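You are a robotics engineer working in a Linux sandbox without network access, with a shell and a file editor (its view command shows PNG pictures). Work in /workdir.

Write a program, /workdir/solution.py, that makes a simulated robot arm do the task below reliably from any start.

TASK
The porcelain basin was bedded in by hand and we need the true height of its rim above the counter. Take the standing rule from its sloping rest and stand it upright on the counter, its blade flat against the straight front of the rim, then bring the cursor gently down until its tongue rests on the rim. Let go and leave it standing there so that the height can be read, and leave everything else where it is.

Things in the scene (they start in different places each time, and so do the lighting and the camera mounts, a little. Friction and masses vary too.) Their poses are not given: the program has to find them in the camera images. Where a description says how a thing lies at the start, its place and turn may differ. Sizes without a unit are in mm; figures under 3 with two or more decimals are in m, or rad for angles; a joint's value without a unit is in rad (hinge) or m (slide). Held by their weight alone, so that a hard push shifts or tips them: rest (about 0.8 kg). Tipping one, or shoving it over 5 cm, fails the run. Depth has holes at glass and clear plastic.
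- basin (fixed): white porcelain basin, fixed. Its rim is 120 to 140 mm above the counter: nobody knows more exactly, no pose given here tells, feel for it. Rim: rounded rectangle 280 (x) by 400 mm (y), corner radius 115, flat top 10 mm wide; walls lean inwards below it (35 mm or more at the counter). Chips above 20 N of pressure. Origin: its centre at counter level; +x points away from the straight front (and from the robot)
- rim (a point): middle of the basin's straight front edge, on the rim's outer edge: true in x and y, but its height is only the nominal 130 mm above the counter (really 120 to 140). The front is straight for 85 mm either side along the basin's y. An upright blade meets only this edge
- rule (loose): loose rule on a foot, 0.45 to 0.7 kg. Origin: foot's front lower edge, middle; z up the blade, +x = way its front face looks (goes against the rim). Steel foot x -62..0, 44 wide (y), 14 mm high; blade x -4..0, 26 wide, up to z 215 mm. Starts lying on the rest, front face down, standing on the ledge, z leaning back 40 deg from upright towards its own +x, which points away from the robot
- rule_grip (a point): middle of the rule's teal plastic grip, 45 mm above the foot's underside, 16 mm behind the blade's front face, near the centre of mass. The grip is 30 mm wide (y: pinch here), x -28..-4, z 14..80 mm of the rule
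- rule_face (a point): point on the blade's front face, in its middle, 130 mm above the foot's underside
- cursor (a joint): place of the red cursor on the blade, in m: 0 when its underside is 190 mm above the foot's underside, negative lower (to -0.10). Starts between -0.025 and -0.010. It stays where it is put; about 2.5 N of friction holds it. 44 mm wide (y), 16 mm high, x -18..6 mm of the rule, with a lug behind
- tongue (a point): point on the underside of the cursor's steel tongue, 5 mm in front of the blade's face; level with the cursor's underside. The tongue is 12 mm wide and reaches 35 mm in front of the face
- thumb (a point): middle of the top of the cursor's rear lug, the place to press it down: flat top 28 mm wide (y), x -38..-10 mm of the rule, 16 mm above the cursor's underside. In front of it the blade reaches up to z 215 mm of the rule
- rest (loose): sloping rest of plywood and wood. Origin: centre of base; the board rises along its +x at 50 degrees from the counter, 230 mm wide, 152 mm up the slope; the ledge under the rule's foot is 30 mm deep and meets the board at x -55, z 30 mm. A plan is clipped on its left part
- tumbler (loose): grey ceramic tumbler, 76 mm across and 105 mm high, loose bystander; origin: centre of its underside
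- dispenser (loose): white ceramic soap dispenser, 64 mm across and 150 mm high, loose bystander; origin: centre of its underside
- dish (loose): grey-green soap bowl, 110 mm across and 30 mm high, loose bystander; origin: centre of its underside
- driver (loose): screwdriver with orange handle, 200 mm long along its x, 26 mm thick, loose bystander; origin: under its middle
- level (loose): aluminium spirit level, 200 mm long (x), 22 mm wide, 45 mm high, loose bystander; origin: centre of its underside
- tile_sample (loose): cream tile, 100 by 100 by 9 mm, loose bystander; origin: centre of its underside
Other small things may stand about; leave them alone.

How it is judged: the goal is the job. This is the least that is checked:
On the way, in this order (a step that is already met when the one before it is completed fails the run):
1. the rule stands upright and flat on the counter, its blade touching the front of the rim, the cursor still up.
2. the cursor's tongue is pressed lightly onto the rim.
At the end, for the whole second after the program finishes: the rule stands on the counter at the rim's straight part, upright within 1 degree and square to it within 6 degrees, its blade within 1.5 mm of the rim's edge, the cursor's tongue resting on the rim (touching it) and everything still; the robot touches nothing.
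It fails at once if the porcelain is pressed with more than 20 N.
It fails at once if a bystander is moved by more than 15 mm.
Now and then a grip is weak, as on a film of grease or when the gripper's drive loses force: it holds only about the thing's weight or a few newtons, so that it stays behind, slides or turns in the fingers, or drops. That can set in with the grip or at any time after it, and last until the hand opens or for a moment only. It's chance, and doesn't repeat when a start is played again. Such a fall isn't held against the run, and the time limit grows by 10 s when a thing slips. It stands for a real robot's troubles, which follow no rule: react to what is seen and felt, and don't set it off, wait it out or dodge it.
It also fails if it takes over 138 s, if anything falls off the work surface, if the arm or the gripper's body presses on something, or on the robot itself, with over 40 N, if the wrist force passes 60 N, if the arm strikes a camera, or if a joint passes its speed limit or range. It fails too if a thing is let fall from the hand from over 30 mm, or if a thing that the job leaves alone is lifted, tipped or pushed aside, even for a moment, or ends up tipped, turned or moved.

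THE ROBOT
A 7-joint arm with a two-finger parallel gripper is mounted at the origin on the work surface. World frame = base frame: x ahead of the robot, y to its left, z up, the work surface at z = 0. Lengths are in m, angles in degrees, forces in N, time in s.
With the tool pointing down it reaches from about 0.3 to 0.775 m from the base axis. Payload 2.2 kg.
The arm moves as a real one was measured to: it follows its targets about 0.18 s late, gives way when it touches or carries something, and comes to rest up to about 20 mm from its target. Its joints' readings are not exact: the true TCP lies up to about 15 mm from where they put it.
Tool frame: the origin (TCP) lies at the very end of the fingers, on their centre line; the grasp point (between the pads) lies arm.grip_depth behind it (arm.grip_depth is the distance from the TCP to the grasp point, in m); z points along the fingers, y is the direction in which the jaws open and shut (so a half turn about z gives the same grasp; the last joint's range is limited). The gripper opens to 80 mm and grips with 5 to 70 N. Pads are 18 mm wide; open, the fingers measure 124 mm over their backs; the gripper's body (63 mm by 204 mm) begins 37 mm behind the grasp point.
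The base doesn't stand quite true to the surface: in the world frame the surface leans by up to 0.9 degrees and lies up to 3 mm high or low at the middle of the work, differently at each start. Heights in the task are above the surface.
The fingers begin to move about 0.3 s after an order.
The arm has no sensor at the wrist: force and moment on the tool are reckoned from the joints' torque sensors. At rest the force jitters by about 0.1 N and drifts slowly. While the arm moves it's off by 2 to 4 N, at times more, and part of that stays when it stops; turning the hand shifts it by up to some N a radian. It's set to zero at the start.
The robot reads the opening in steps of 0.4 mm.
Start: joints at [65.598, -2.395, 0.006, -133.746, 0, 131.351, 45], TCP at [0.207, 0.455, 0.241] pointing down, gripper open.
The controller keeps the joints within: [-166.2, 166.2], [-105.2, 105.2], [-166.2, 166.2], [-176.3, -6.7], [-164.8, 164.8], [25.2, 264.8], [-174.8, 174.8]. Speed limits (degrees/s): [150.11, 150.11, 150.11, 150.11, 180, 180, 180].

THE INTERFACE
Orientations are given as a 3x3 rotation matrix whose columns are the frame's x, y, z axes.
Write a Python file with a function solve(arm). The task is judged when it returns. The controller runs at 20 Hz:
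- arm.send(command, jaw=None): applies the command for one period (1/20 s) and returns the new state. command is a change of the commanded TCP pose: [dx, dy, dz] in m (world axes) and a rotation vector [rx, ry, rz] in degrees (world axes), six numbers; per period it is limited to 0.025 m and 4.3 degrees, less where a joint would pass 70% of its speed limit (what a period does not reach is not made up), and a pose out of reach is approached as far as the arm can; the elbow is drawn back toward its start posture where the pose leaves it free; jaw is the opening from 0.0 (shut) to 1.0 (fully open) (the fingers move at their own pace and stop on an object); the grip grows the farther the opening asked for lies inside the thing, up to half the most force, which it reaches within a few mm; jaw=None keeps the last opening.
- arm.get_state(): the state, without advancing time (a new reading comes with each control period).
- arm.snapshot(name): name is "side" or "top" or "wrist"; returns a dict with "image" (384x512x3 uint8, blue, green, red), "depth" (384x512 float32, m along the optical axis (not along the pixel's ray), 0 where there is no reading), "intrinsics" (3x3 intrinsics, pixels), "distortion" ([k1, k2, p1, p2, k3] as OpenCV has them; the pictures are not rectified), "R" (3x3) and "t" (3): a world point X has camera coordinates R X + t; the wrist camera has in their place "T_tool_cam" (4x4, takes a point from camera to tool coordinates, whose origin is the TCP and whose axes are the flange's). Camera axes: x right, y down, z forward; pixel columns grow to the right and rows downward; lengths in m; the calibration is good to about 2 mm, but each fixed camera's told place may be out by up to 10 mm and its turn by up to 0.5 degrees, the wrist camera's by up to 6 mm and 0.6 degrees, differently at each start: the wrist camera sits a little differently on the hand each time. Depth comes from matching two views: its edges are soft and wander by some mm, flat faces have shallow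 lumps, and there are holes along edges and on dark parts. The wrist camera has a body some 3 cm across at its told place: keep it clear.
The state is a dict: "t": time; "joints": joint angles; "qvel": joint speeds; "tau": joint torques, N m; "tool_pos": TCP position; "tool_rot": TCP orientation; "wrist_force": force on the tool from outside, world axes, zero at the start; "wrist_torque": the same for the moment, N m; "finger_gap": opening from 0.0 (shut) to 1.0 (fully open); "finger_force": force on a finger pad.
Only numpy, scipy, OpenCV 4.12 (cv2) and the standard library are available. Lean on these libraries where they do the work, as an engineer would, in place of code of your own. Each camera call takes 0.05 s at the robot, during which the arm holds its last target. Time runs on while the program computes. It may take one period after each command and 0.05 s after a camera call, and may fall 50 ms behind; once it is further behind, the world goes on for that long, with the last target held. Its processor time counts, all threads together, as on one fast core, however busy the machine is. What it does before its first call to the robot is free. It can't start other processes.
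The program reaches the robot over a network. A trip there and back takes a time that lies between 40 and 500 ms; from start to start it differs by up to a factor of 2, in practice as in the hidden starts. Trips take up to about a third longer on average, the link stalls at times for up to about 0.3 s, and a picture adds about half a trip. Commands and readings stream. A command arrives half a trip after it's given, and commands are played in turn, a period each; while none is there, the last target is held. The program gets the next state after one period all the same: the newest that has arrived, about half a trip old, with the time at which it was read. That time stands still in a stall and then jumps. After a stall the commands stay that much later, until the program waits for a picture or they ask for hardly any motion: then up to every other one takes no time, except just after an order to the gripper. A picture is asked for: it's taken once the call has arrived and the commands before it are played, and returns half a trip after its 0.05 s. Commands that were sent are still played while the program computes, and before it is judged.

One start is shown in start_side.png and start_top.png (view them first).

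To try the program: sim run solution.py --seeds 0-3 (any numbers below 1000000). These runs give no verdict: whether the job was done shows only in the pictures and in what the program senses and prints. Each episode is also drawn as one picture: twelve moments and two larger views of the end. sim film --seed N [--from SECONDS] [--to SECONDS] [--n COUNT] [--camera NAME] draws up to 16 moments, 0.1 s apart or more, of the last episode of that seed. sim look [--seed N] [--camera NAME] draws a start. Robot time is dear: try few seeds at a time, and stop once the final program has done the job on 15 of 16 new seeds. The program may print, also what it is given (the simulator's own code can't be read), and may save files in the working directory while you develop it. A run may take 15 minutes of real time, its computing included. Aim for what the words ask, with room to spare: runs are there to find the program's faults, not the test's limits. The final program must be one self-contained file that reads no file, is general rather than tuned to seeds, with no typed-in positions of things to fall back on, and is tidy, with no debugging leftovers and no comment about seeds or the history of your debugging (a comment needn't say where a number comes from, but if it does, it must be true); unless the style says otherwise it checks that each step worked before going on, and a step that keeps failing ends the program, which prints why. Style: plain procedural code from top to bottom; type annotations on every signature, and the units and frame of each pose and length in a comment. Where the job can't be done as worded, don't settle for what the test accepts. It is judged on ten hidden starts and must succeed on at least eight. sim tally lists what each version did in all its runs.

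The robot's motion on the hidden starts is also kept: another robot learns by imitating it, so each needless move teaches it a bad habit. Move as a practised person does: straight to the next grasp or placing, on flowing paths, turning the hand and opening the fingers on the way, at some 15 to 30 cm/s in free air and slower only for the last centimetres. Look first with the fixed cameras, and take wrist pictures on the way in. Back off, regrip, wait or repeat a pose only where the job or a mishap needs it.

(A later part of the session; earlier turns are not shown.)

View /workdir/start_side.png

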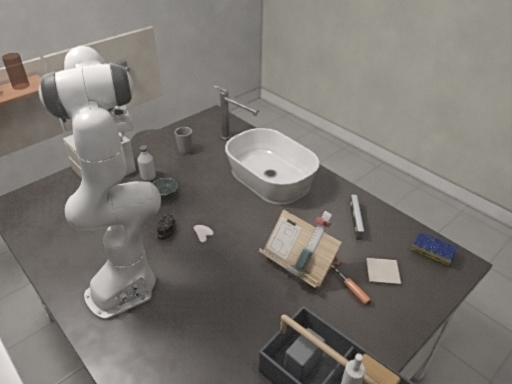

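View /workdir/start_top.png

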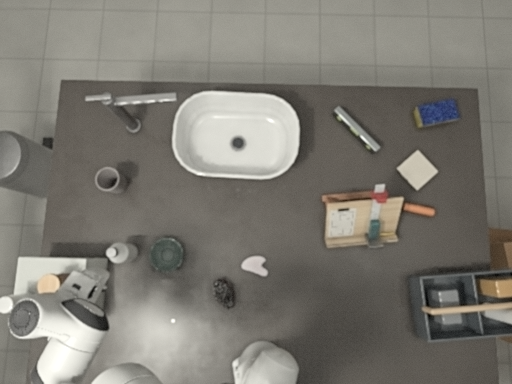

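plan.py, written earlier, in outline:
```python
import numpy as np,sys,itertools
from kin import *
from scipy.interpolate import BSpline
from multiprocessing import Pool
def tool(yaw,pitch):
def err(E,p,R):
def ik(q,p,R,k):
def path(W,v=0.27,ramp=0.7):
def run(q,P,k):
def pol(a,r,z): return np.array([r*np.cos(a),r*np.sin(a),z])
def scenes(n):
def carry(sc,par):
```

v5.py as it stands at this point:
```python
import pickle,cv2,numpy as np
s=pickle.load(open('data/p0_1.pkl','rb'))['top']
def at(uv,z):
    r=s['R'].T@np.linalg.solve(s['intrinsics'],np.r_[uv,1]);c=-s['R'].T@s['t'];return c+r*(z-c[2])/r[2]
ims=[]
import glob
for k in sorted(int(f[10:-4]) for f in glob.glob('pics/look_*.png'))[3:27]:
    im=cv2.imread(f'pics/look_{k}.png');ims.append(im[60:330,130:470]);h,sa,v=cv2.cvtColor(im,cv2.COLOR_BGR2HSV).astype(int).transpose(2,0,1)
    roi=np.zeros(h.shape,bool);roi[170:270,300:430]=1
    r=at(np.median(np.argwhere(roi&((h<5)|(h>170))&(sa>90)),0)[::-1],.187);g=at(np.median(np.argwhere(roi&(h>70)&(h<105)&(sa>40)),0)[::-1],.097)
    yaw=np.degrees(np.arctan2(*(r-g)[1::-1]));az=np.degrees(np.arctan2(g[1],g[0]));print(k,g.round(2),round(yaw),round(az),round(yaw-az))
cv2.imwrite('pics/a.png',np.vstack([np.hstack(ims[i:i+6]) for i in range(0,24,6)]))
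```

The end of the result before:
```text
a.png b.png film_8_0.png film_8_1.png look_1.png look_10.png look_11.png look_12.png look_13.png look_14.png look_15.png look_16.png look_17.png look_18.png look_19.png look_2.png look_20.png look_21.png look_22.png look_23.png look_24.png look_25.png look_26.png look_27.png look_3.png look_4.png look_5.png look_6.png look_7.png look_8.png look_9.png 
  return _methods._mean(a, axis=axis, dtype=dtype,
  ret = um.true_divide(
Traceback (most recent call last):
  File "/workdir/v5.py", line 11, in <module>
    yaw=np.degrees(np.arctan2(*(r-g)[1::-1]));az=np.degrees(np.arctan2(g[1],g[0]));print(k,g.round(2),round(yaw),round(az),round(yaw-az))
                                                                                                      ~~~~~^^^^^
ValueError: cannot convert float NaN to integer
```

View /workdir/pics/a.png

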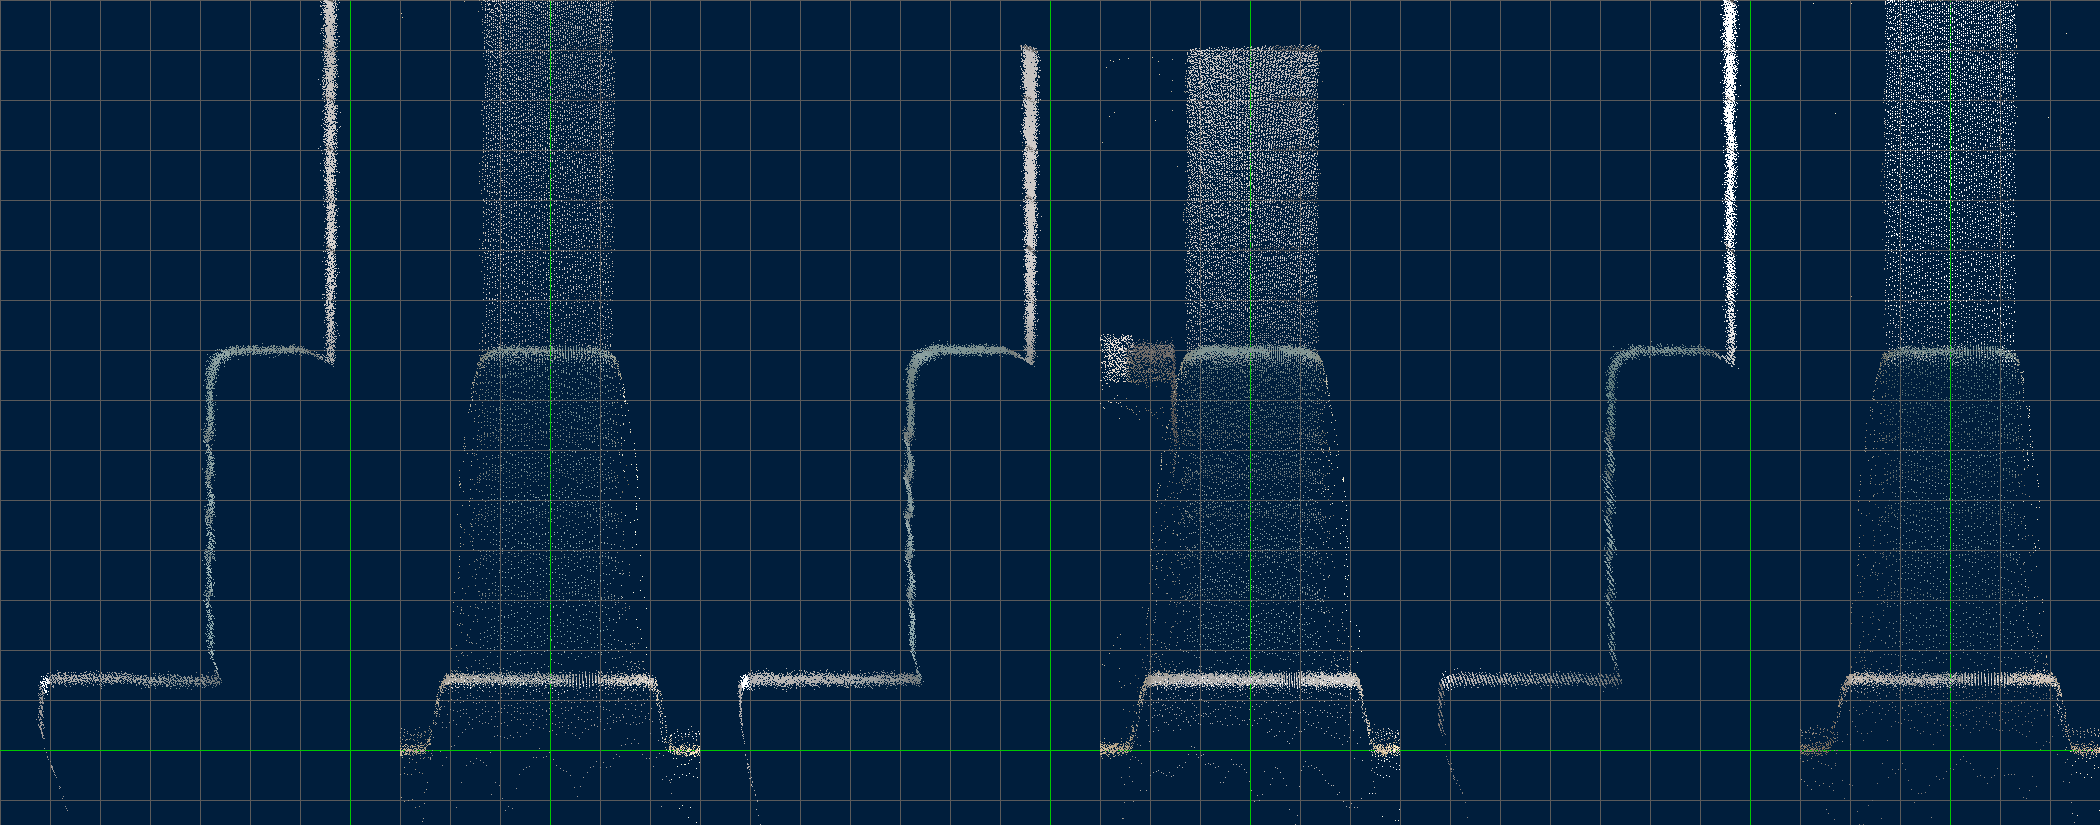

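```bash
cd /workdir; sed -i 's/(h>70)&(h<105)&(sa>40)/(h>55)\&(h<110)\&(sa>25)\&(v<120)/; s/round(yaw),round(az),round(yaw-az)/np.round([yaw,az,yaw-az])/' v5.py; python3 v5.py 2>/dev/null
```

View /workdir/pics/a.png

```text
4 [ 0.38 -0.29  0.1 ] [ -6. -37.  31.]
5 [ 0.37 -0.31  0.1 ] [-10. -40.  30.]
6 [ 0.37 -0.25  0.1 ] [-11. -34.  23.]
7 [ 0.42 -0.3   0.1 ] [ -6. -35.  29.]
8 [ 0.4  -0.27  0.1 ] [-30. -34.   4.]
9 [ 0.32 -0.31  0.1 ] [-21. -44.  23.]
10 [ 0.37 -0.28  0.1 ] [-14. -37.  22.]
11 [ 0.37 -0.22  0.1 ] [-27. -31.   3.]
12 [ 0.37 -0.26  0.1 ] [-14. -35.  22.]
13 [ 0.39 -0.32  0.1 ] [-23. -39.  16.]
14 [ 0.37 -0.26  0.1 ] [-11. -35.  24.]
15 [ 0.33 -0.29  0.1 ] [-28. -41.  13.]
16 [ 0.37 -0.3   0.1 ] [-20. -39.  19.]
17 [ 0.41 -0.26  0.1 ] [-13. -32.  19.]
18 [ 0.43 -0.33  0.1 ] [ -3. -37.  34.]
19 [ 0.36 -0.28  0.1 ] [-11. -38.  27.]
20 [ 0.42 -0.3   0.1 ] [-14. -35.  21.]
21 [ 0.37 -0.3   0.1 ] [-25. -39.  14.]
22 [ 0.43 -0.25  0.1 ] [ -2. -31.  28.]
23 [ 0.43 -0.28  0.1 ] [-10. -33.  23.]
24 [ 0.35 -0.29  0.1 ] [-33. -40.   7.]
25 [ 0.44 -0.34  0.1 ] [ -2. -38.  35.]
26 [ 0.43 -0.28  0.1 ] [-10. -33.  24.]
27 [ 0.33 -0.3   0.1 ] [-15. -42.  27.]
```

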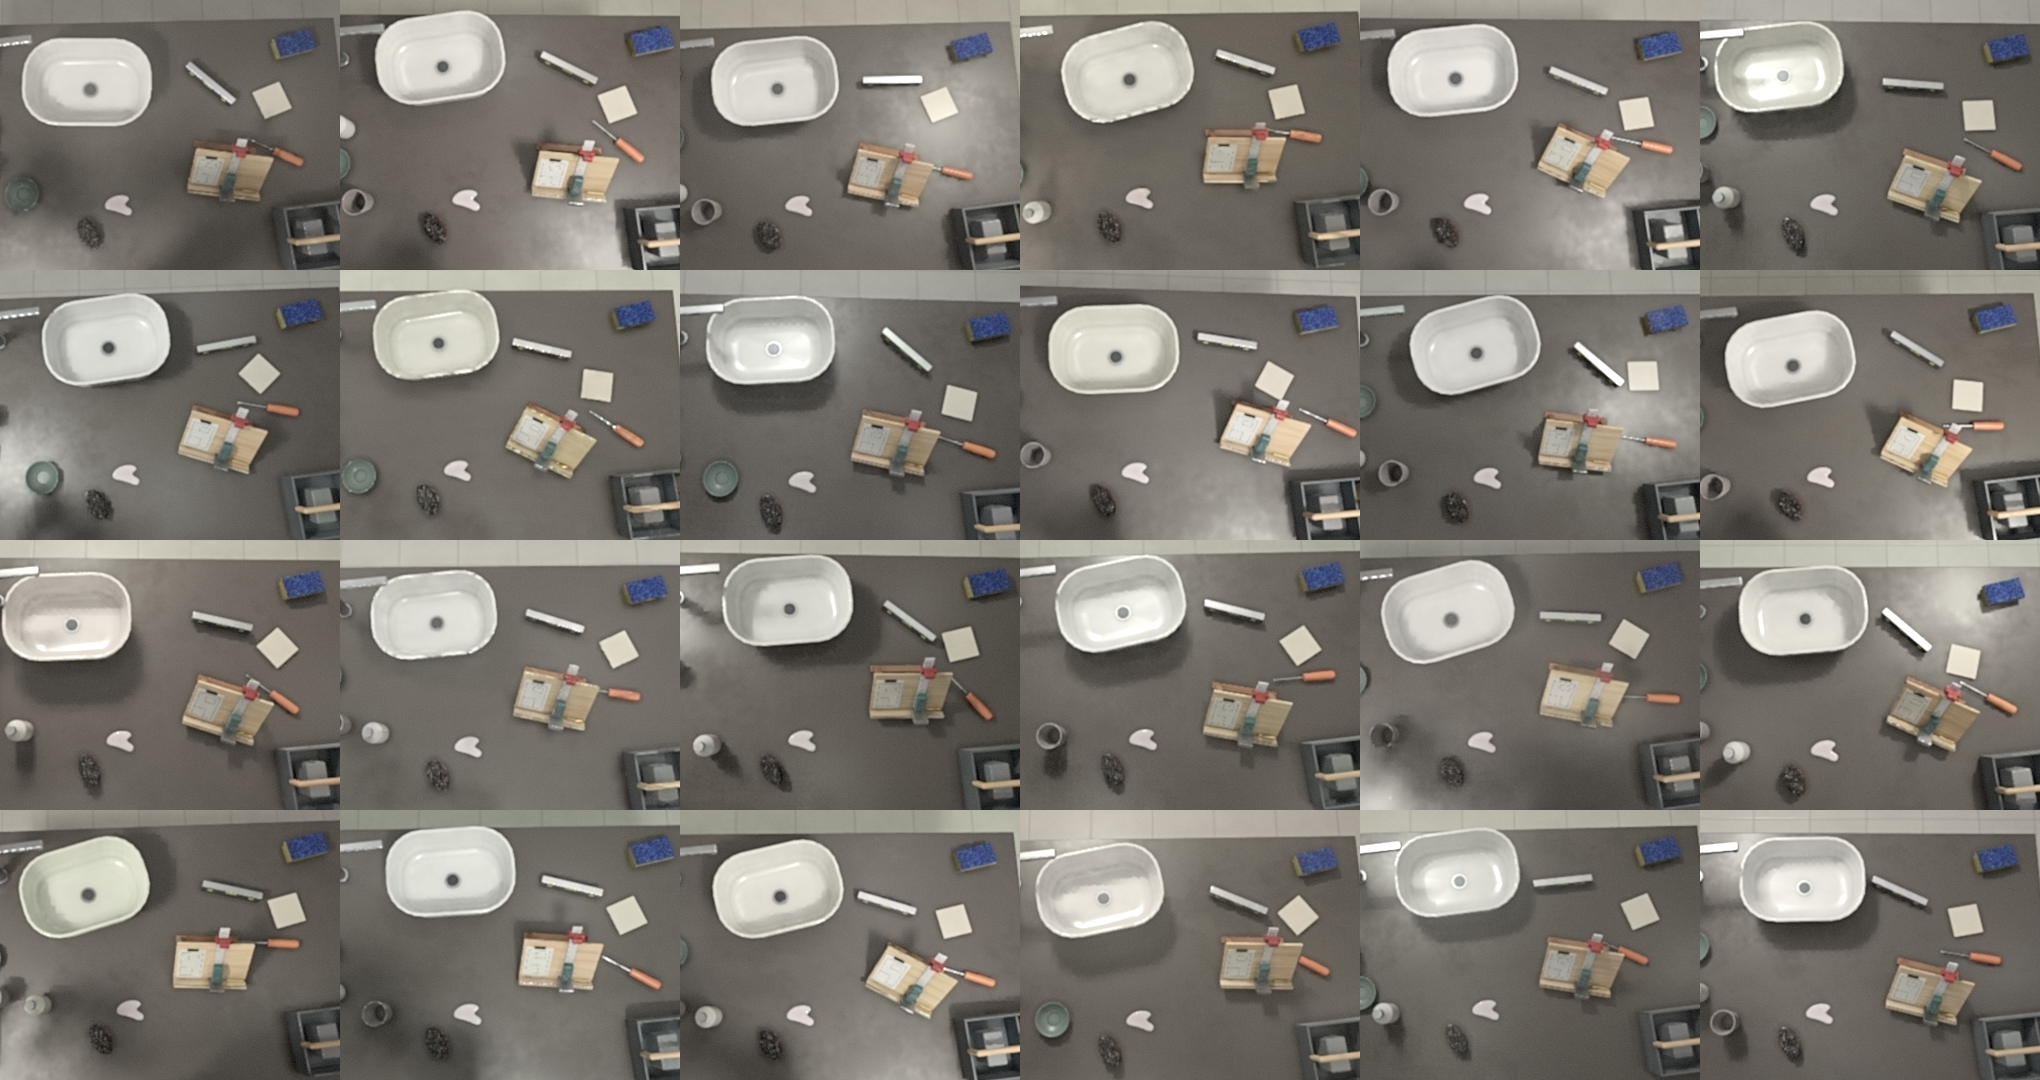

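```bash
cd /workdir; rm pics/look_*; cat > plan2.py <<'E'
from plan import *
import plan
F=np.diag([-1.,-1,1]);TH=50
def tl(y,p): return tool(y,p)@F
def scenes(n):
    rng=np.random.default_rng(2)
    for _ in range(n):
        g=np.array([rng.uniform(.33,.44),rng.uniform(-.37,-.22),0.071]);yaw=np.arctan2(g[1],g[0])+np.radians(rng.uniform(0,38))
        b=np.array([rng.uniform(.67,.77),rng.uniform(.02,.2),0]);by=np.radians(rng.uniform(-6,20));k=rng.uniform(.025,.035)
        R=tl(yaw,90);pre=g+.07*up-.015*np.array([np.cos(yaw),np.sin(yaw),0])
        E,_=fk(Q0);am=(1.14+np.arctan2(g[1],g[0]))/2;Rm=Ro.from_rotvec(Ro.from_matrix(R@E[:3,:3].T).as_rotvec()*.6).as_matrix()@E[:3,:3]
        P=path([(E[:3,3],E[:3,:3]),(pol(am,.45,.25),Rm),(pre+.11*up,R),(pre,R)])
        Qa=run(Q0,P+[(pre,R)]*8+path([(pre,R),(g,R)],.1,.5)+[(g,R)]*30,k)
        yield g,yaw,b,by,k,Qa
def carry(sc,par):
    g,yaw,b,by,k,Qa=sc;r,z,p2,p3,f2,f3,ze=par
    R=tl(yaw,90);f=np.array([np.cos(by),np.sin(by),0]);end=b-(.14+.062)*f+ze*up;R2=tl(by,TH)
    a0=np.arctan2(g[1],g[0]);a1=np.arctan2(end[1],end[0]);aa=a0+(a1-a0)*f2;ab=a0+(a1-a0)*f3
    P=path([(g,R),(g+.08*up,R),(pol(aa,r,z),tl(aa,p2)),(pol(ab,r,z),tl(ab,p3)),(end,R2)])
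    low=b-(.14+.012)*f+.043*up
    return P+[(end,R2)]*8+path([(end,R2),(low,R2)],.15,.5)+[(low,R2)]*20
def ev(par):
    o=[]
    for sc in S:
        P=carry(sc,par);Q=run(sc[5][-1],P,sc[4]);d=abs(np.diff(Q,axis=0))
        o.append([np.degrees(d[:,[0,2,4,6]].sum()),(d/VL).max(),np.degrees(abs(Q[:,4]).max()),np.degrees(Q[:,3].min()),np.degrees(-Q[:,6].min()),len(P)/20])
    o=np.array(o);return par,o.mean(0),o.max(0),o[:,3].min()
if __name__=='__main__':
  S=list(scenes(16))
  for sc in S: d=abs(np.diff(sc[5],axis=0));print(sc[0],np.degrees([sc[1],sc[3]]),np.degrees(sc[5][-1]).round(),(d/VL).max().round(2),np.degrees(d[:,[0,2,4,6]].sum(0)).round(),np.degrees(sc[5].min(0)[[3,6]]))
  pars=list(itertools.product((.42,.47,.52),(.17,.22),(90,70),(60,50,40),(.1,.3),(.6,.9),(.17,)))
  with Pool(4) as p: res=p.map(ev,pars)
  res.sort(key=lambda r:r[1][0]+.5*r[2][0])
  for r in res[:20]+res[-3:]: print(*r)
E
OMP_NUM_THREADS=1 timeout 1500 python3 plan2.py
```

```text
[ 0.36 -0.33  0.07] [-11.25  12.94] [ -23.   18.  -17. -140.   13.  156. -175.] 0.71 [ 91. 104.  82. 235.] [-158.33 -180.95]
[ 0.34 -0.33  0.07] [-19.39   5.25] [ -29.   16.  -14. -143.   10.  158. -167.] 0.61 [ 94.  97.  76. 225.] [-159.47 -172.64]
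[ 0.38 -0.28  0.07] [ 0.62 -1.13] [ -18.   16.  -16. -143.   12.  158. -180.] 0.61 [ 84.  97.  74. 237.] [-157.29 -185.28]
[ 0.39 -0.24  0.07] [-1.99  6.24] [ -16.   14.  -13. -146.    9.  159. -171.] 0.56 [ 82.  87.  64. 225.] [-156.65 -175.54]
[ 0.34 -0.35  0.07] [-38.36  16.08] [ -32.   18.  -13. -138.   10.  156. -150.] 0.65 [ 97.  95.  75. 209.] [-159.15 -155.16]
[ 0.37 -0.29  0.07] [-15.43  17.2 ] [ -23.   16.  -14. -142.   10.  157. -165.] 0.61 [ 88.  92.  70. 222.] [-157.45 -169.76]
[ 0.42 -0.3   0.07] [-8.72 -0.38] [ -19.   21.  -15. -134.   12.  154. -170.] 0.71 [ 85.  95.  73. 230.] [-155.27 -175.03]
[ 0.33 -0.26  0.07] [-21.03   4.01] [ -24.   11.  -13. -151.    8.  161. -158.] 0.51 [ 89.  86.  66. 211.] [-159.69 -161.97]
[ 0.4  -0.26  0.07] [-17.38  -1.29] [ -18.   16.  -13. -143.   10.  158. -157.] 0.58 [ 84.  87.  65. 213.] [-156.19 -162.04]
[ 0.34 -0.37  0.07] [-15.33   6.7 ] [ -33.   19.  -13. -137.   10.  155. -174.] 0.72 [ 98. 100.  80. 235.] [-159.29 -179.54]
[ 0.39 -0.23  0.07] [-2.24  7.17] [ -18.   13.  -12. -147.    8.  160. -169.] 0.55 [ 83.  83.  60. 223.] [-156.7 -173.3]
[ 0.35 -0.27  0.07] [-15.82  18.11] [ -22.   13.  -14. -148.    9.  160. -163.] 0.54 [ 87.  89.  67. 217.] [-158.46 -167.06]
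[ 0.33 -0.33  0.07] [-44.11  -4.51] [ -31.   15.  -12. -144.    8.  158. -141.] 0.55 [ 97.  89.  68. 197.] [-159.58 -146.22]
[ 0.38 -0.32  0.07] [-38.51   7.61] [ -22.   19.  -17. -137.   13.  155. -146.] 0.7 [ 88.  99.  78. 206.] [-157.22 -151.81]
[ 0.35 -0.34  0.07] [-27.61   1.42] [ -31.   17.  -12. -140.    9.  157. -158.] 0.62 [ 97.  92.  71. 216.] [-158.99 -163.1 ]
[ 0.44 -0.36  0.07] [-31.7   -4.34] [ -28.   27.  -11. -123.   10.  149. -150.] 0.64 [ 93.  91.  70. 211.] [-155.26 -156.4 ]
(0.42, 0.22, 70, 40, 0.3, 0.6, 0.17) [ 211.44    0.52   32.74 -172.85  164.65    5.78] [ 339.9     0.67   74.52 -171.89  180.11    6.15] -173.86104179835831
(0.42, 0.22, 70, 40, 0.1, 0.6, 0.17) [ 210.58    0.47   32.63 -173.82  164.84    5.87] [ 342.39    0.55   74.88 -172.58  180.11    6.2 ] -175.05243383315135
(0.42, 0.22, 90, 40, 0.1, 0.6, 0.17) [ 226.18    0.52   33.59 -172.01  164.88    5.85] [ 349.99    0.7    75.32 -170.36  180.11    6.2 ] -173.69566500860617
(0.42, 0.22, 90, 40, 0.3, 0.6, 0.17) [ 225.27    0.56   33.89 -171.14  165.1     5.79] [ 352.07    0.74   75.49 -169.7   180.11    6.15] -172.71980934019618
(0.42, 0.22, 70, 40, 0.1, 0.9, 0.17) [ 227.46    0.51   32.28 -175.49  164.16    5.85] [ 358.64    0.69   73.19 -173.88  180.11    6.25] -177.22134079070022
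(0.42, 0.22, 70, 40, 0.3, 0.9, 0.17) [ 238.94    0.57   32.52 -173.94  163.92    5.76] [ 370.3     0.73   71.77 -172.75  180.11    6.2 ] -175.0426207474845
(0.42, 0.17, 70, 50, 0.1, 0.6, 0.17) [ 242.51    0.88   32.01 -171.24  163.9     5.72] [ 397.38    1.22   70.44 -170.09  180.11    6.05] -172.4826451124769
(0.47, 0.22, 70, 40, 0.1, 0.6, 0.17) [ 252.32    0.84   32.53 -166.5   163.98    5.86] [ 381.86    1.09   71.7  -165.03  180.11    6.2 ] -168.2740538710786
(0.42, 0.22, 70, 50, 0.1, 0.9, 0.17) [ 245.72    0.68   35.85 -173.13  165.66    5.78] [ 409.97    1.34   75.84 -171.47  181.4     6.2 ] -174.84453895712443
(0.42, 0.22, 70, 50, 0.3, 0.6, 0.17) [ 242.43    0.62   36.46 -170.6   166.45    5.7 ] [ 428.5     1.38   75.86 -169.47  183.49    6.05] -171.72996312813615
(0.47, 0.22, 70, 40, 0.3, 0.6, 0.17) [ 261.69    1.05   32.75 -165.51  163.84    5.76] [ 395.14    1.48   70.37 -164.29  180.11    6.1 ] -167.26277244504513
(0.42, 0.17, 70, 60, 0.1, 0.6, 0.17) [ 246.61    0.68   36.19 -168.95  166.15    5.68] [ 425.43    1.6    75.86 -167.64  183.      6.05] -170.2156410116272
(0.42, 0.22, 70, 50, 0.3, 0.9, 0.17) [ 247.09    0.72   36.1  -171.6   165.4     5.7 ] [ 434.93    1.58   75.77 -170.35  180.33    6.15] -172.68828203720668
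(0.42, 0.17, 70, 50, 0.3, 0.6, 0.17) [ 261.99    1.18   32.16 -170.27  163.45    5.63] [ 421.84    1.77   65.63 -169.37  180.11    6.  ] -171.32208248630317
(0.42, 0.22, 70, 50, 0.1, 0.6, 0.17) [ 246.73    0.62   36.41 -171.55  166.64    5.8 ] [ 452.59    1.54   75.86 -170.2   184.16    6.15] -172.89609753192465
(0.42, 0.17, 70, 60, 0.3, 0.6, 0.17) [ 250.8     0.78   36.5  -167.96  166.01    5.58] [ 449.87    2.02   75.86 -166.86  182.62    5.95] -169.06095737565522
(0.42, 0.17, 70, 50, 0.1, 0.9, 0.17) [ 268.69    0.76   31.55 -172.95  163.26    5.7 ] [ 416.95    0.96   64.84 -171.42  180.11    6.1 ] -174.66924575579483
(0.47, 0.22, 70, 50, 0.1, 0.6, 0.17) [ 252.83    0.68   36.34 -164.34  165.94    5.78] [ 468.11    1.71   75.86 -162.5   182.35    6.1 ] -166.36907761762058
(0.42, 0.17, 90, 50, 0.3, 0.6, 0.17) [ 258.72    0.9    33.65 -168.47  164.35    5.64] [ 458.23    1.63   74.41 -166.97  180.11    6.  ] -170.23980625346954
(0.42, 0.22, 90, 40, 0.1, 0.9, 0.17) [ 263.99    0.64   33.12 -173.03  163.94    5.83] [ 453.29    1.03   73.1  -171.17  180.11    6.25] -174.62082783791817
(0.47, 0.17, 90, 40, 0.1, 0.6, 0.17) [ 658.47    3.33  188.09 -158.7   316.39    5.75] [ 945.82    4.32  250.58 -157.66  361.27    6.05] -159.97742634903474
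(0.52, 0.17, 70, 40, 0.1, 0.6, 0.17) [ 690.02    3.77  177.52 -151.76  304.67    5.82] [ 883.13    4.99  205.14 -150.1   328.14    6.15] -154.14151601012355
(0.52, 0.17, 70, 40, 0.1, 0.9, 0.17) [ 653.97    2.05  184.81 -153.66  311.95    5.73] [ 957.64    2.96  241.14 -151.92  351.16    6.05] -156.52451074819308
```

```bash
cd /workdir; cat > solution.py <<'E'
"""Stand the rule against the basin's rim and bring its cursor down onto the rim.

Lengths are in m, forces in N, times in s and angles in rad, unless a comment says otherwise.
A pose is a 4x4 matrix that takes points from the named frame to the world frame.
A twist is a shift (m) and a rotation vector (rad) about the TCP, both in world axes.
Frames:
  world  the robot's base, as the joint readings tell it
  tool   origin at the TCP, z along the fingers, y across the jaws, wrist camera on its +x side
  rule   origin at the middle of the foot's front lower edge, z up the blade, +x out of its face
  site   the rule's frame once it stands on the counter against the middle of the rim's front
"""
from typing import Any

import cv2
import numpy as np
from scipy.interpolate import BSpline
from scipy.optimize import least_squares
from scipy.spatial.transform import Rotation

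Array = np.ndarray
Bot = dict[str, Any]  # the arm and the servo's memory, see connect()
View = dict[str, Any]  # a picture as a point cloud, see to_view()

DT = 0.05  # s, control period
X, Y, Z = np.eye(3)

# The arm: modified Denavit-Hartenberg table (m, m, rad) and each joint's lost motion (rad).
DH_A = (0.0, 0.0, 0.0, 0.0825, -0.0825, 0.0, 0.088)
DH_D = (0.333, 0.0, 0.316, 0.0, 0.384, 0.0, 0.0)
DH_ALPHA = np.radians([0, -90, 90, 90, -90, 90, 90])
PLAY = np.radians([0.25, 0.85, 0.3, 0.95, 0.6, 0.85, 0.5])
LEAD = 0.15  # s, commands run this far ahead to make up for the arm's lag
JAW_SPAN = 0.080  # m, full opening
PAD_HALF_WIDTH = 0.00875  # m, along tool x
PAD_LENGTH = 0.0185  # m, along tool z, back from the TCP

# The rule (m, rule frame): lower and upper corners of its foot, grip and blade.
RULE_BOXES = np.array([[[-0.062, -0.022, 0.000], [0.000, 0.022, 0.014]],
                       [[-0.028, -0.015, 0.014], [-0.004, 0.015, 0.080]],
                       [[-0.004, -0.013, 0.014], [0.000, 0.013, 0.215]]])
GRIP_WIDTH = 0.030  # m
GRASP_POINT = np.array([-0.018, 0.0, 0.050])  # m, rule frame, just above the centre of mass
GRASP_PITCH = np.radians(50)  # of the fingers below the rule's +x
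THUMB_X = -0.025  # m, rule frame, where the fingertips press the lug
THUMB_PITCH = np.radians(42)  # of the fingers below the rule's +x
CURSOR_HEIGHT = 0.016  # m, from the tongue's underside to the lug's top
LEDGE_HEIGHT = 0.030  # m above the counter, of the rule's origin on the rest
BASIN_SIZE = np.array([0.280, 0.400])  # m, the rim along the basin's x and y


# ---------------------------------------------------------------- geometry

def pose(rot: Array, pos: Array) -> Array:
    """Pose from a rotation matrix and a position (m)."""
    result = np.eye(4)
    result[:3, :3], result[:3, 3] = rot, pos
    return result


def shifted(frame: Array, shift: Array) -> Array:
    """The pose moved by a shift (m, world axes)."""
    return pose(frame[:3, :3], frame[:3, 3] + shift)


def upright(forward: Array, up: Array, pos: Array) -> Array:
    """Pose at pos (m, world) with its z along up and its x as near to forward as can be."""
    z = up / np.linalg.norm(up)
    y = np.cross(z, forward)
    y /= np.linalg.norm(y)
    return pose(np.column_stack([np.cross(y, z), y, z]), pos)


def into(frame: Array, points: Array) -> Array:
    """World points (m) in the given frame."""
    return (points - frame[:3, 3]) @ frame[:3, :3]


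def out_of(frame: Array, points: Array) -> Array:
    """Points of the given frame (m) in the world."""
    return points @ frame[:3, :3].T + frame[:3, 3]


def twist(start: Array, end: Array) -> Array:
    """Twist that takes one pose to another."""
    turn = Rotation.from_matrix(end[:3, :3] @ start[:3, :3].T).as_rotvec()
    return np.r_[end[:3, 3] - start[:3, 3], turn]


def twisted(frame: Array, change: Array) -> Array:
    """The pose after a twist."""
    return pose(Rotation.from_rotvec(change[3:]).as_matrix() @ frame[:3, :3],
                frame[:3, 3] + change[:3])


def hand_axes(pitch: float) -> Array:
    """Tool axes in a frame whose +x the fingers point along, pitch below it, camera underneath."""
    return Rotation.from_euler("y", pitch + np.pi / 2).as_matrix()


def hand_on(point: Array, pitch: float, tool_point: Array) -> Array:
    """Tool pose in the rule's frame that puts tool_point (m, tool) on point (m, rule)."""
    return pose(hand_axes(pitch), point - hand_axes(pitch) @ tool_point)


def within(points: Array, low: tuple, high: tuple) -> Array:
    """Mask of the points that lie between two corners (m, in the points' frame)."""
    return np.all((points > low) & (points < high), axis=-1)


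def thinned(points: Array, count: int) -> Array:
    """About count of the points, evenly taken."""
    return points[::max(1, len(points) // count)]


def fit_plane(points: Array, bands: tuple) -> Array:
    """(a, b, c) of z = a x + b y + c (m, the points' frame), on ever narrower bands (m)."""
    if len(points) < 100:
        raise RuntimeError("too little of a surface is in view to measure it")
    design = np.c_[points[:, :2], np.ones(len(points))]
    plane = np.array([0.0, 0.0, np.median(points[:, 2])])
    for band in bands:
        near = np.abs(design @ plane - points[:, 2]) < band
        plane = np.linalg.lstsq(design[near], points[near, 2], rcond=None)[0]
    return plane


# ---------------------------------------------------------------- motion

def jacobian(joints: Array, tcp: Array) -> Array:
    """Twist of the TCP (at tcp: m, world) per radian of each joint (joints in rad)."""
    frame, columns = np.eye(4), []
    for a, d, alpha, angle in zip(DH_A, DH_D, DH_ALPHA, joints):
        ca, sa, c, s = np.cos(alpha), np.sin(alpha), np.cos(angle), np.sin(angle)
        frame = frame @ np.array([[c, -s, 0, a], [s * ca, c * ca, -sa, -d * sa],
                                  [s * sa, c * sa, ca, d * ca], [0, 0, 0, 1]])
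        columns.append(frame[:3, 2:])
    axes, origins = np.array(columns).transpose(2, 0, 1)
    return np.vstack([np.cross(axes, tcp - origins).T, axes.T])


def connect(arm: Any) -> Bot:
    """The servo's memory: recent goals and last command (tool poses), trim (twist), play (rad)."""
    state = arm.get_state()
    start = pose(state["tool_rot"], state["tool_pos"])
    return {"arm": arm, "states": [state], "goals": [start] * 14, "command": start,
            "trim": np.zeros(6), "play": np.zeros(7)}


def tool_pose(bot: Bot) -> Array:
    """Latest reading of the tool's pose."""
    return pose(bot["states"][-1]["tool_rot"], bot["states"][-1]["tool_pos"])


def force(bot: Bot, periods: int) -> Array:
    """Force on the tool (N, world axes), averaged over the last periods."""
    return np.mean([state["wrist_force"] for state in bot["states"][-periods:]], axis=0)


def step(bot: Bot, goal: Array, opening: float | None = None, yielding: tuple = ()) -> None:
    """One period towards a tool pose, making up for the arm's lag, lost motion and sag.

    opening is the jaws' gap (m). Errors along the yielding directions (unit vectors, world)
    are left alone, as something is in the way there.
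    """
    here, state = tool_pose(bot), bot["states"][-1]
    advance = twist(bot["goals"][-1], goal)

    # Readings come late, so they are compared with the nearest of the recent goals.
    recent = np.array(bot["goals"][-14:-3])
    nearest = recent[np.argmin(np.linalg.norm(recent[:, :3, 3] - here[:3, 3], axis=1))]
    error = twist(here, nearest)
    for direction in yielding:
        error[:3] -= direction * (direction @ error[:3])
    speed = np.linalg.norm(recent[-1, :3, 3] - recent[0, :3, 3]) / (10 * DT)
    correction = error * 1.2 * DT / (1 + (speed / 0.06) ** 2)
    bot["trim"] = np.clip(bot["trim"] + correction, -0.06, 0.06)

    # Each joint stops short by its lost motion, so it is sent that much further the way it turns.
    jac = jacobian(np.radians(state["joints"]), here[:3, 3])
    turns = jac.T @ np.linalg.solve(jac @ jac.T + 1e-3 * np.eye(6), advance + correction)
    bot["play"] = np.clip(bot["play"] + 10 * turns, -PLAY, PLAY)

    command = twisted(goal, bot["trim"] + jac @ bot["play"] + advance * LEAD / DT)
    change = twist(bot["command"], command)
    jaw = None if opening is None else opening / JAW_SPAN
    bot["states"].append(bot["arm"].send(np.r_[change[:3], np.degrees(change[3:])], jaw))
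    bot["goals"].append(goal)
    bot["command"] = command


def hold(bot: Bot, seconds: float, opening: float | None = None, yielding: tuple = ()) -> None:
    """Stay at the last goal."""
    for _ in range(round(seconds / DT)):
        step(bot, bot["goals"][-1], opening, yielding)


def path(bot: Bot, guides: list[Array], speed: float, ramp: float = 0.6) -> list[Array]:
    """Tool poses, one per period, on a curve from the last goal past the guides to the last one.

    speed (m/s) is reached and lost again within ramp (s); a radian of turn counts as 0.3 m.
    """
    start = bot["goals"][-1]
    controls = np.array([twist(start, guide) for guide in [start] + guides])
    degree = min(3, len(guides))
    knots = np.r_[[0] * degree, np.linspace(0, 1, len(controls) - degree + 1), [1] * degree]
    curve = BSpline(knots, controls, degree)
    grid = np.linspace(0, 1, 200)
    pieces = np.linalg.norm(np.diff(curve(grid), axis=0) * [1, 1, 1, 0.3, 0.3, 0.3], axis=1)
    length = np.r_[0, np.cumsum(pieces)]
    count = round((length[-1] / speed + ramp) / DT)
    times = (np.arange(count) + 0.5) * DT
    pace = np.sin(np.clip(np.minimum(times, count * DT - times) / ramp, 0, 1) * np.pi / 2) ** 2
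    done = np.cumsum(pace) / pace.sum() * length[-1]
    return [twisted(start, change) for change in curve(np.interp(done, length, grid))]


def move(bot: Bot, guides: list[Array], speed: float, ramp: float = 0.6,
         opening: float | None = None, yielding: tuple = ()) -> None:
    """Follow path() through free air."""
    for goal in path(bot, guides, speed, ramp):
        step(bot, goal, opening, yielding)


def settle(bot: Bot, reach: float, turn: float, patience: float) -> bool:
    """Wait, at most patience (s), until the tool is within reach (m) and turn (rad) of its goal."""
    for _ in range(round(patience / DT)):
        error = twist(tool_pose(bot), bot["goals"][-1])
        if np.linalg.norm(error[:3]) < reach and np.linalg.norm(error[3:]) < turn:
            return True
        hold(bot, DT)
    return False


# ---------------------------------------------------------------- seeing

def to_view(shot: dict, camera: Array, stride: int) -> View:
    """Points (m, in the frame that the camera's pose is given in) and HSV colours of a picture."""
    depth = shot["depth"]
    window = np.ones((3, 3), np.uint8)
    spread = cv2.dilate(depth, window) + cv2.dilate(np.where(depth > 0, -depth, -9), window)
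    rows, cols = np.nonzero(((depth > 0) & (spread < 0.04 * depth))[::stride, ::stride])
    rows, cols = rows * stride, cols * stride
    rays = cv2.undistortPoints(np.c_[cols, rows].astype(np.float32)[:, None],
                               shot["intrinsics"], shot["distortion"])[:, 0]
    points = np.c_[rays, np.ones(len(rays))] * depth[rows, cols, None]
    return {"points": out_of(camera, points), "pixels": (rows, cols),
            "hsv": cv2.cvtColor(shot["image"], cv2.COLOR_BGR2HSV)[rows, cols]}


def is_red(view: View) -> Array:
    """Mask of the points that have the cursor's colour."""
    hue, saturation, _ = view["hsv"].T
    return ((hue < 6) | (hue > 168)) & (saturation > 70)


def is_teal(view: View) -> Array:
    """Mask of the points that have the grip's colour."""
    hue, saturation, _ = view["hsv"].T
    return (hue > 70) & (hue < 105) & (saturation > 45)


def blobs(view: View, mask: Array) -> list[Array]:
    """The masked points (m), in groups that hang together in the picture, largest first."""
    image = np.zeros((384, 512), np.uint8)
    image[view["pixels"]] = mask
    labels = cv2.connectedComponents(cv2.dilate(image, np.ones((3, 3), np.uint8)))[1]
    labels, points = labels[view["pixels"]][mask], view["points"][mask]
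    sizes = np.bincount(labels)
    return [points[labels == label] for label in np.argsort(-sizes) if sizes[label] >= 8]


def fit_counter(points: Array) -> Array:
    """Pose of the counter under the world's origin, from points (m, world) that mostly show it."""
    a, b, c = fit_plane(thinned(points[np.abs(points[:, 2]) < 0.035], 3000),
                        (0.02, 0.008, 0.005, 0.003, 0.003))
    return upright(X, np.array([-a, -b, 1.0]), c * Z)


def look_from_top(bot: Bot) -> View:
    """The top camera's view, levelled so that the counter lies at z = 0 of the world."""
    shot = bot["arm"].snapshot("top")
    view = to_view(shot, np.linalg.inv(pose(shot["R"], shot["t"])), 1)
    view["points"] = into(fit_counter(view["points"]), view["points"])
    return view


def find_site(top: View) -> Array:
    """Rough pose of the site, from the outline of the basin's upper wall."""
    heights = top["points"][:, 2]
    for blob in blobs(top, (heights > 0.08) & (heights < 0.15)):
        centre, size, angle = cv2.minAreaRect(blob[:, :2].astype(np.float32))
        if np.abs(np.sort(size) - BASIN_SIZE).max() < 0.03:
            yaw = np.radians(angle + (90 if size[0] > size[1] else 0))
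            forward = np.array([np.cos(yaw), np.sin(yaw), 0.0])
            forward *= np.sign(forward[:2] @ centre)
            return upright(forward, Z, np.r_[centre, 0.0] - forward * BASIN_SIZE[0] / 2)
    raise RuntimeError("the top camera does not show the basin")


def find_rule_on_rest(top: View) -> Array:
    """Rough pose of the rule, from its red cursor and the slope of the board below that."""
    points = top["points"]
    for blob in blobs(top, is_red(top) & (points[:, 2] > 0.14) & (points[:, 2] < 0.22)):
        cursor = np.median(blob, axis=0)
        board = points[within(points - [*cursor[:2], 0], (-0.12, -0.12, 0.055), (0.12, 0.12, 0.135))]
        if len(board) < 300:
            continue
        a, b, c = fit_plane(board, (1.0, 0.03, 0.015, 0.008, 0.006))
        slope = np.hypot(a, b)
        if abs(np.degrees(np.arctan(slope)) - 50) < 8:
            uphill = np.array([a, b]) / slope
            foot = cursor[:2] - uphill * (a * cursor[0] + b * cursor[1] + c - LEDGE_HEIGHT) / slope
            return upright(-Z, np.r_[uphill, slope], np.r_[foot, LEDGE_HEIGHT])
    raise RuntimeError("the top camera does not show the rule on its rest")


def mount_error(points: Array, gap: float) -> Array:
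    """Shift (m, tool frame) by which the wrist camera misplaces the pads, which are gap apart."""
    shifts = []
    for side in (-1, 1):
        finger = points * [1, side, 1] - [0, gap / 2, 0]
        finger = finger[within(finger, (-0.02, -0.009, -0.03), (0.02, 0.02, 0.008))]
        if len(finger) < 100:
            raise RuntimeError("the wrist camera does not show the open fingers")
        inner = np.percentile(finger[:, 1], 8)
        pad = finger[(finger[:, 1] > inner + 0.002) & (finger[:, 1] < inner + 0.007)]
        edge, back = np.percentile(pad[:, 0], 85), np.percentile(pad[:, 2], 15)
        edge = np.median(pad[pad[:, 2] > back + 0.003, 0])
        back = np.median(pad[pad[:, 0] < edge - 0.003, 2])
        shifts.append([edge - PAD_HALF_WIDTH, inner * side, back + PAD_LENGTH])
    return np.mean(shifts, axis=0)


def look_from_wrist(bot: Bot) -> View:
    """The wrist camera's view in the world, without the hand; the first one finds the mount."""
    shot = bot["arm"].snapshot("wrist")
    bot["states"].append(bot["arm"].get_state())
    gap = bot["states"][-1]["finger_gap"] * JAW_SPAN
    view = to_view(shot, shot["T_tool_cam"], 2)
    if "mount" not in bot:
        bot["mount"] = mount_error(view["points"], gap)
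    points = view["points"] - bot["mount"]
    across = np.abs(points[:, 1]) - gap / 2
    finger = (np.abs(points[:, 0]) < 0.013) & (points[:, 2] < 0.003) & (across > -0.002) & (across < 0.03)
    body = (np.abs(points[:, 0]) < 0.034) & (points[:, 2] < -0.043)
    keep = ~(finger | body)
    return {"points": out_of(tool_pose(bot), points[keep]), "hsv": view["hsv"][keep]}


def rule_distance(points: Array) -> Array:
    """Signed distance (m) of points (m, rule frame) from the rule's foot, grip and blade."""
    beyond = np.abs(points[:, None] - RULE_BOXES.mean(axis=1)) - np.ptp(RULE_BOXES, axis=1) / 2
    return (np.linalg.norm(np.maximum(beyond, 0), axis=2) + np.minimum(beyond.max(axis=2), 0)).min(axis=1)


def fit_rule(view: View, guess: Array) -> Array | None:
    """Pose of the rule in a wrist view from behind it, or None if it is not near the guess."""
    teal = into(guess, view["points"][is_teal(view)])
    teal = teal[within(teal, (-0.08, -0.06, -0.02), (0.03, 0.06, 0.12))]
    if len(teal) < 60:
        return None
    offset = np.median(teal, axis=0) - [-0.028, 0.0, 0.0]
    offset[2] = np.percentile(teal[:, 2], 1) - 0.015
    rule = guess @ pose(np.eye(3), offset)
    local = into(rule, view["points"])
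    points = view["points"][within(local, (-0.08, -0.04, -0.01), (0.01, 0.04, 0.23)) & ~is_red(view)]
    for band in (0.008, 0.003, 0.002):
        local = into(rule, points)
        local = local[(local[:, 0] < -0.002) & (local[:, 2] > 0.004)]
        local = thinned(local[rule_distance(local) < band], 1200)
        if len(local) < 200:
            return None

        def misfit(change: Array) -> Array:
            """Distances (m) after a shift (m) and a turn about the grasp point (rad), rule frame."""
            turn = Rotation.from_rotvec(change[3:]).as_matrix()
            return np.r_[rule_distance((local - GRASP_POINT - change[:3]) @ turn + GRASP_POINT), 0.02 * change[3:]]

        fit = least_squares(misfit, np.zeros(6), loss="soft_l1", f_scale=band / 4,
                            x_scale=[1, 1, 1, 20, 20, 20], max_nfev=8)
        turn = Rotation.from_rotvec(fit.x[3:]).as_matrix()
        rule = rule @ pose(turn, GRASP_POINT + fit.x[:3] - turn @ GRASP_POINT)
    return rule if np.mean(rule_distance(into(rule, view["points"][is_teal(view)])) < 0.002) > 0.7 else None


def fit_site(view: View, guess: Array, rule: Array) -> tuple[Array, float]:
    """Pose of the site and the rim's height (m), from the counter and the basin's front wall."""
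    counter = fit_counter(view["points"][into(guess, view["points"])[:, 0] < 0.01])
    origin = into(counter, guess[:3, 3]) * [1, 1, 0]
    site = upright(guess[:3, 0], counter[:3, 2], out_of(counter, origin))
    aside = ~within(into(rule, view["points"]), (-0.07, -0.026, -0.01), (0.04, 0.026, 0.22))
    for reach in (0.04, 0.015):
        front = into(site, view["points"][aside])
        front = front[within(front, (-reach, -0.07, 0.07), (reach + 0.015, 0.07, 0.15))]
        if len(front) < 200:
            raise RuntimeError("the wrist camera does not show the rim")
        height = np.percentile(front[:, 2], 97)
        wall = front[(front[:, 2] < height - 0.006) & (front[:, 2] > height - 0.055)]
        skew, lean, edge = fit_plane(np.c_[wall[:, 1], wall[:, 2] - height, wall[:, 0]], (1.0, 0.004, 0.002))
        behind = front[:, 0] - edge - skew * front[:, 1]
        crest = front[(behind > 0.0025) & (behind < 0.008) & (front[:, 2] > height - 0.004), 2]
        top = np.median(crest) if len(crest) > 10 else height
        site = site @ upright(np.array([1.0, -skew, 0.0]), Z, (edge + lean * (top - height)) * X)
    return site, float(top)


def lug_height(view: View, rule: Array) -> float:
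    """Height (m, rule frame) of the top of the cursor's lug."""
    lug = into(rule, view["points"][is_red(view)])
    lug = lug[within(lug, (-0.036, -0.012, 0.08), (-0.012, 0.012, 0.215))]
    if len(lug) < 10:
        raise RuntimeError("the wrist camera does not show the cursor")
    return float(np.median(lug[:, 2]))


# ---------------------------------------------------------------- the job

def about_base(azimuth: float, radius: float, height: float) -> Array:
    """World position (m) at an azimuth (rad) and radius from the base axis."""
    return np.array([radius * np.cos(azimuth), radius * np.sin(azimuth), height])


def azimuth_of(frame: Array) -> float:
    """Azimuth (rad) of a pose's origin about the base axis."""
    return float(np.arctan2(frame[1, 3], frame[0, 3]))


def facing_out(azimuth: float, pitch: float, radius: float, height: float) -> Array:
    """Tool pose in the arm's own plane, the fingers pitch below the horizontal."""
    return pose(Rotation.from_euler("z", azimuth).as_matrix() @ hand_axes(pitch), about_base(azimuth, radius, height))


def solve(arm: Any) -> None:
    bot = connect(arm)
    top = look_from_top(bot)
    site, rule = find_site(top), find_rule_on_rest(top)
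    grasp = hand_on(GRASP_POINT, GRASP_PITCH, -arm.grip_depth * Z)
    start = bot["goals"][-1]
    above = rule @ shifted(grasp, -0.07 * grasp[:3, 2] + 0.012 * grasp[:3, 0])
    middle = twisted(start, 0.6 * twist(start, above))
    middle[:3, 3] = about_base((azimuth_of(start) + azimuth_of(above)) / 2, 0.45, 0.25)
    move(bot, [middle, shifted(above, 0.11 * Z), above], 0.28)
    mark("look1")
    rule0 = rule
    rule = fit_rule(look_from_wrist(bot), rule)
    print("mount", bot["mount"] * 1000, "rule", twist(rule0, rule)[:3] * 1000, np.degrees(twist(rule0, rule)[3:]))
    move(bot, [rule @ shifted(grasp, -0.04 * grasp[:3, 2]), rule @ grasp], 0.12, 0.5, opening=0.06)
    mark("settle")
    print(settle(bot, 0.002, 0.02, 2.0))
    mark("close")
    hold(bot, 1.2, 0.0, yielding=(rule[:3, 1],))
    in_hand = np.linalg.inv(tool_pose(bot)) @ rule
    mark("carry")
    start = bot["goals"][-1]
    ahead = site @ shifted(grasp, np.array([-0.05, 0, 0.13]))
    a0, a1 = azimuth_of(start), azimuth_of(ahead)
    move(bot, [shifted(start, 0.08 * Z), facing_out(0.8 * a0 + 0.2 * a1, np.radians(70), 0.44, 0.22),
               facing_out(0.4 * a0 + 0.6 * a1, np.radians(42), 0.44, 0.22), ahead], 0.25)
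    mark("look2")
    view = look_from_wrist(bot)
    rule0 = tool_pose(bot) @ in_hand
    rule = fit_rule(view, rule0)
    site0 = site
    site, rim = fit_site(view, site, rule)
    print("rule", twist(rule0, rule)[:3] * 1000, np.degrees(twist(rule0, rule)[3:]), "site", twist(site0, site)[:3] * 1000, np.degrees(twist(site0, site)[3:]), rim)
    held = np.linalg.inv(rule) @ tool_pose(bot)
    bot["dbg"] = (site, held)
    move(bot, [site @ shifted(held, np.array([-0.012, 0, 0.05])), site @ shifted(held, np.array([-0.006, 0, 0.005]))], 0.15, 0.6)
    mark("hover")
    hold(bot, 1.0)
    mark("land")
    f, up = site[:3, 0], site[:3, 2]
    base = force(bot, 8)
    for _ in range(80):
        step(bot, shifted(bot["goals"][-1], -up * 0.008 * DT), yielding=(up,))
        if (force(bot, 3) - base) @ up > 5:
            break
    hold(bot, 0.8, yielding=(up,))
    mark("push")
    base = force(bot, 8)
    for _ in range(80):
        step(bot, shifted(bot["goals"][-1], f * 0.005 * DT), yielding=(up, f))
        if (force(bot, 3) - base) @ f < -7:
            break
    hold(bot, 0.8, yielding=(up, f))
    mark("look3")
    look_from_wrist(bot)
    mark("open")
    hold(bot, 1.0, 0.055, yielding=(X, Y, Z))
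    mark("back")
    ready = site @ hand_on(np.array([-0.05, 0, 0.215]), THUMB_PITCH, PAD_HALF_WIDTH * X)
    move(bot, [site @ shifted(held, np.array([-0.065, 0, 0.04])), shifted(ready, -0.03 * f - 0.05 * up), ready], 0.2)
    hold(bot, 0.05, 0.0)
    mark("look4")
    view = look_from_wrist(bot)
    rule = fit_rule(view, site)
    site0 = site
    site, rim = fit_site(view, site, rule)
    lug = lug_height(view, rule)
    print("site", twist(site0, site)[:3] * 1000, np.degrees(twist(site0, site)[3:]), rim, "rule", into(site, out_of(rule, rim * Z)) * 1000, np.degrees(twist(site, rule)[3:] @ site[:3, :3]), lug)
    thumb = lambda x, z: rule @ hand_on(np.array([x, 0, z]), THUMB_PITCH, PAD_HALF_WIDTH * X)
    bot["dbg2"] = rule
    move(bot, [thumb(THUMB_X, 0.225), thumb(THUMB_X, lug + 0.005)], 0.08, 0.4)
    mark("slide")
    move(bot, [thumb(THUMB_X + 0.002, rim + CURSOR_HEIGHT + 0.004)], 0.03, 0.3, yielding=(up,))
    mark("press")
    base = force(bot, 8)
    for _ in range(80):
        step(bot, shifted(bot["goals"][-1], -up * 0.005 * DT), yielding=(up, f))
        if (force(bot, 3) - base) @ up > 3.5:
            break
    hold(bot, 0.5, yielding=(up, f))
    mark("off")
    move(bot, [thumb(THUMB_X, rim + 0.05), thumb(-0.05, rim + 0.08)], 0.12, 0.5)
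    mark("look5")
    view = look_from_wrist(bot)
    rule = fit_rule(view, site)
    site, rim = fit_site(view, site, rule)
    lug = lug_height(view, rule)
    print("end", rim, "rule", into(site, out_of(rule, rim * Z)) * 1000, np.degrees(twist(site, rule)[3:] @ site[:3, :3]), lug - CURSOR_HEIGHT - rim)
E
cat > harness.txt <<'E'


# ======== dev harness
import pickle as _pk, time as _tm, traceback as _tb, zlib as _z
np.set_printoptions(precision=2,suppress=True,linewidth=200)
_L={'steps':[],'shots':[],'marks':[]}
_solve,_connect=solve,connect
def mark(n): _L['marks'].append((len(_L['steps']),n))
def connect(arm):
    b=_connect(arm);_L['bot']=b;return b
class _A:
    def __init__(s,a): s.a=a;s.grip_depth=a.grip_depth
    def get_state(s): return s.a.get_state()
    def send(s,c,jaw=None):
        st=s.a.send(c,jaw);b=_L['bot'];_L['steps'].append((np.array(c),jaw,st,b['trim'].copy(),b['play'].copy()));return st
    def snapshot(s,n):
        p=s.a.snapshot(n);_L['shots'].append((n,len(_L['steps']),p,s.a.get_state()));return p
def solve(arm):
    try: _solve(_A(arm))
    except Exception: print(_tb.format_exc())
    b=_L.pop('bot');_L['bot']={k:v for k,v in b.items() if k!='arm'}
    name='data/r_%08x.pkl'%_z.crc32(_L['shots'][0][2]['t'].tobytes());_pk.dump(_L,open(name,'wb'));print(name)
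E
cat > go.sh <<'E'
cat solution.py harness.txt > dev.py; sim run dev.py --seeds $1
E
python3 - <<'E'
import pickle,numpy as np,time
from solution import *
np.set_printoptions(precision=3,suppress=True)
class A:
    def snapshot(s,n): return d[n]
for k in range(6):
    d=pickle.load(open(f'data/p0_{k}.pkl','rb'));t=time.time()
    top=look_from_top({'arm':A()});s=find_site(top);r=find_rule_on_rest(top)
    print(round(time.time()-t,3),s[:3,3],np.degrees(np.arctan2(s[1,0],s[0,0])).round(1),out_of(r,np.array([-.028,0,.055])),Rotation.from_matrix(r[:3,:3]).as_euler('ZYX',degrees=True),mount_error(to_view(d['wrist'],d['wrist']['T_tool_cam'],2)['points'],.0798)*1000)
print(hand_axes(np.radians(50)))
E
```

```text
0.131 [0.54 0.06 0.  ] -1.9 [ 0.379 -0.319  0.09 ] [-22.795  42.051   0.   ] [-4.492  0.037  0.767]
0.094 [0.589 0.151 0.   ] 17.2 [ 0.361 -0.226  0.09 ] [-12.091  40.998   0.   ] [-2.278 -4.36  -1.053]
0.072 [0.572 0.073 0.   ] 9.5 [ 0.409 -0.375  0.09 ] [-3.392 40.924  0.   ] [ 0.662 -0.155 -2.629]
0.084 [0.605 0.067 0.   ] 16.1 [ 0.387 -0.285  0.09 ] [-4.753 39.925 -0.   ] [-2.797  1.568 -2.179]
0.07 [0.603 0.151 0.   ] 3.4 [ 0.359 -0.293  0.09 ] [-28.172  41.855   0.   ] [4.263 0.887 2.54 ]
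0.091 [0.591 0.113 0.   ] -0.5 [ 0.414 -0.231  0.09 ] [ 3.554 40.782 -0.   ] [ 1.282 -0.408  4.288]
[[-0.766  0.     0.643]
 [ 0.     1.     0.   ]
 [-0.643  0.    -0.766]]
```

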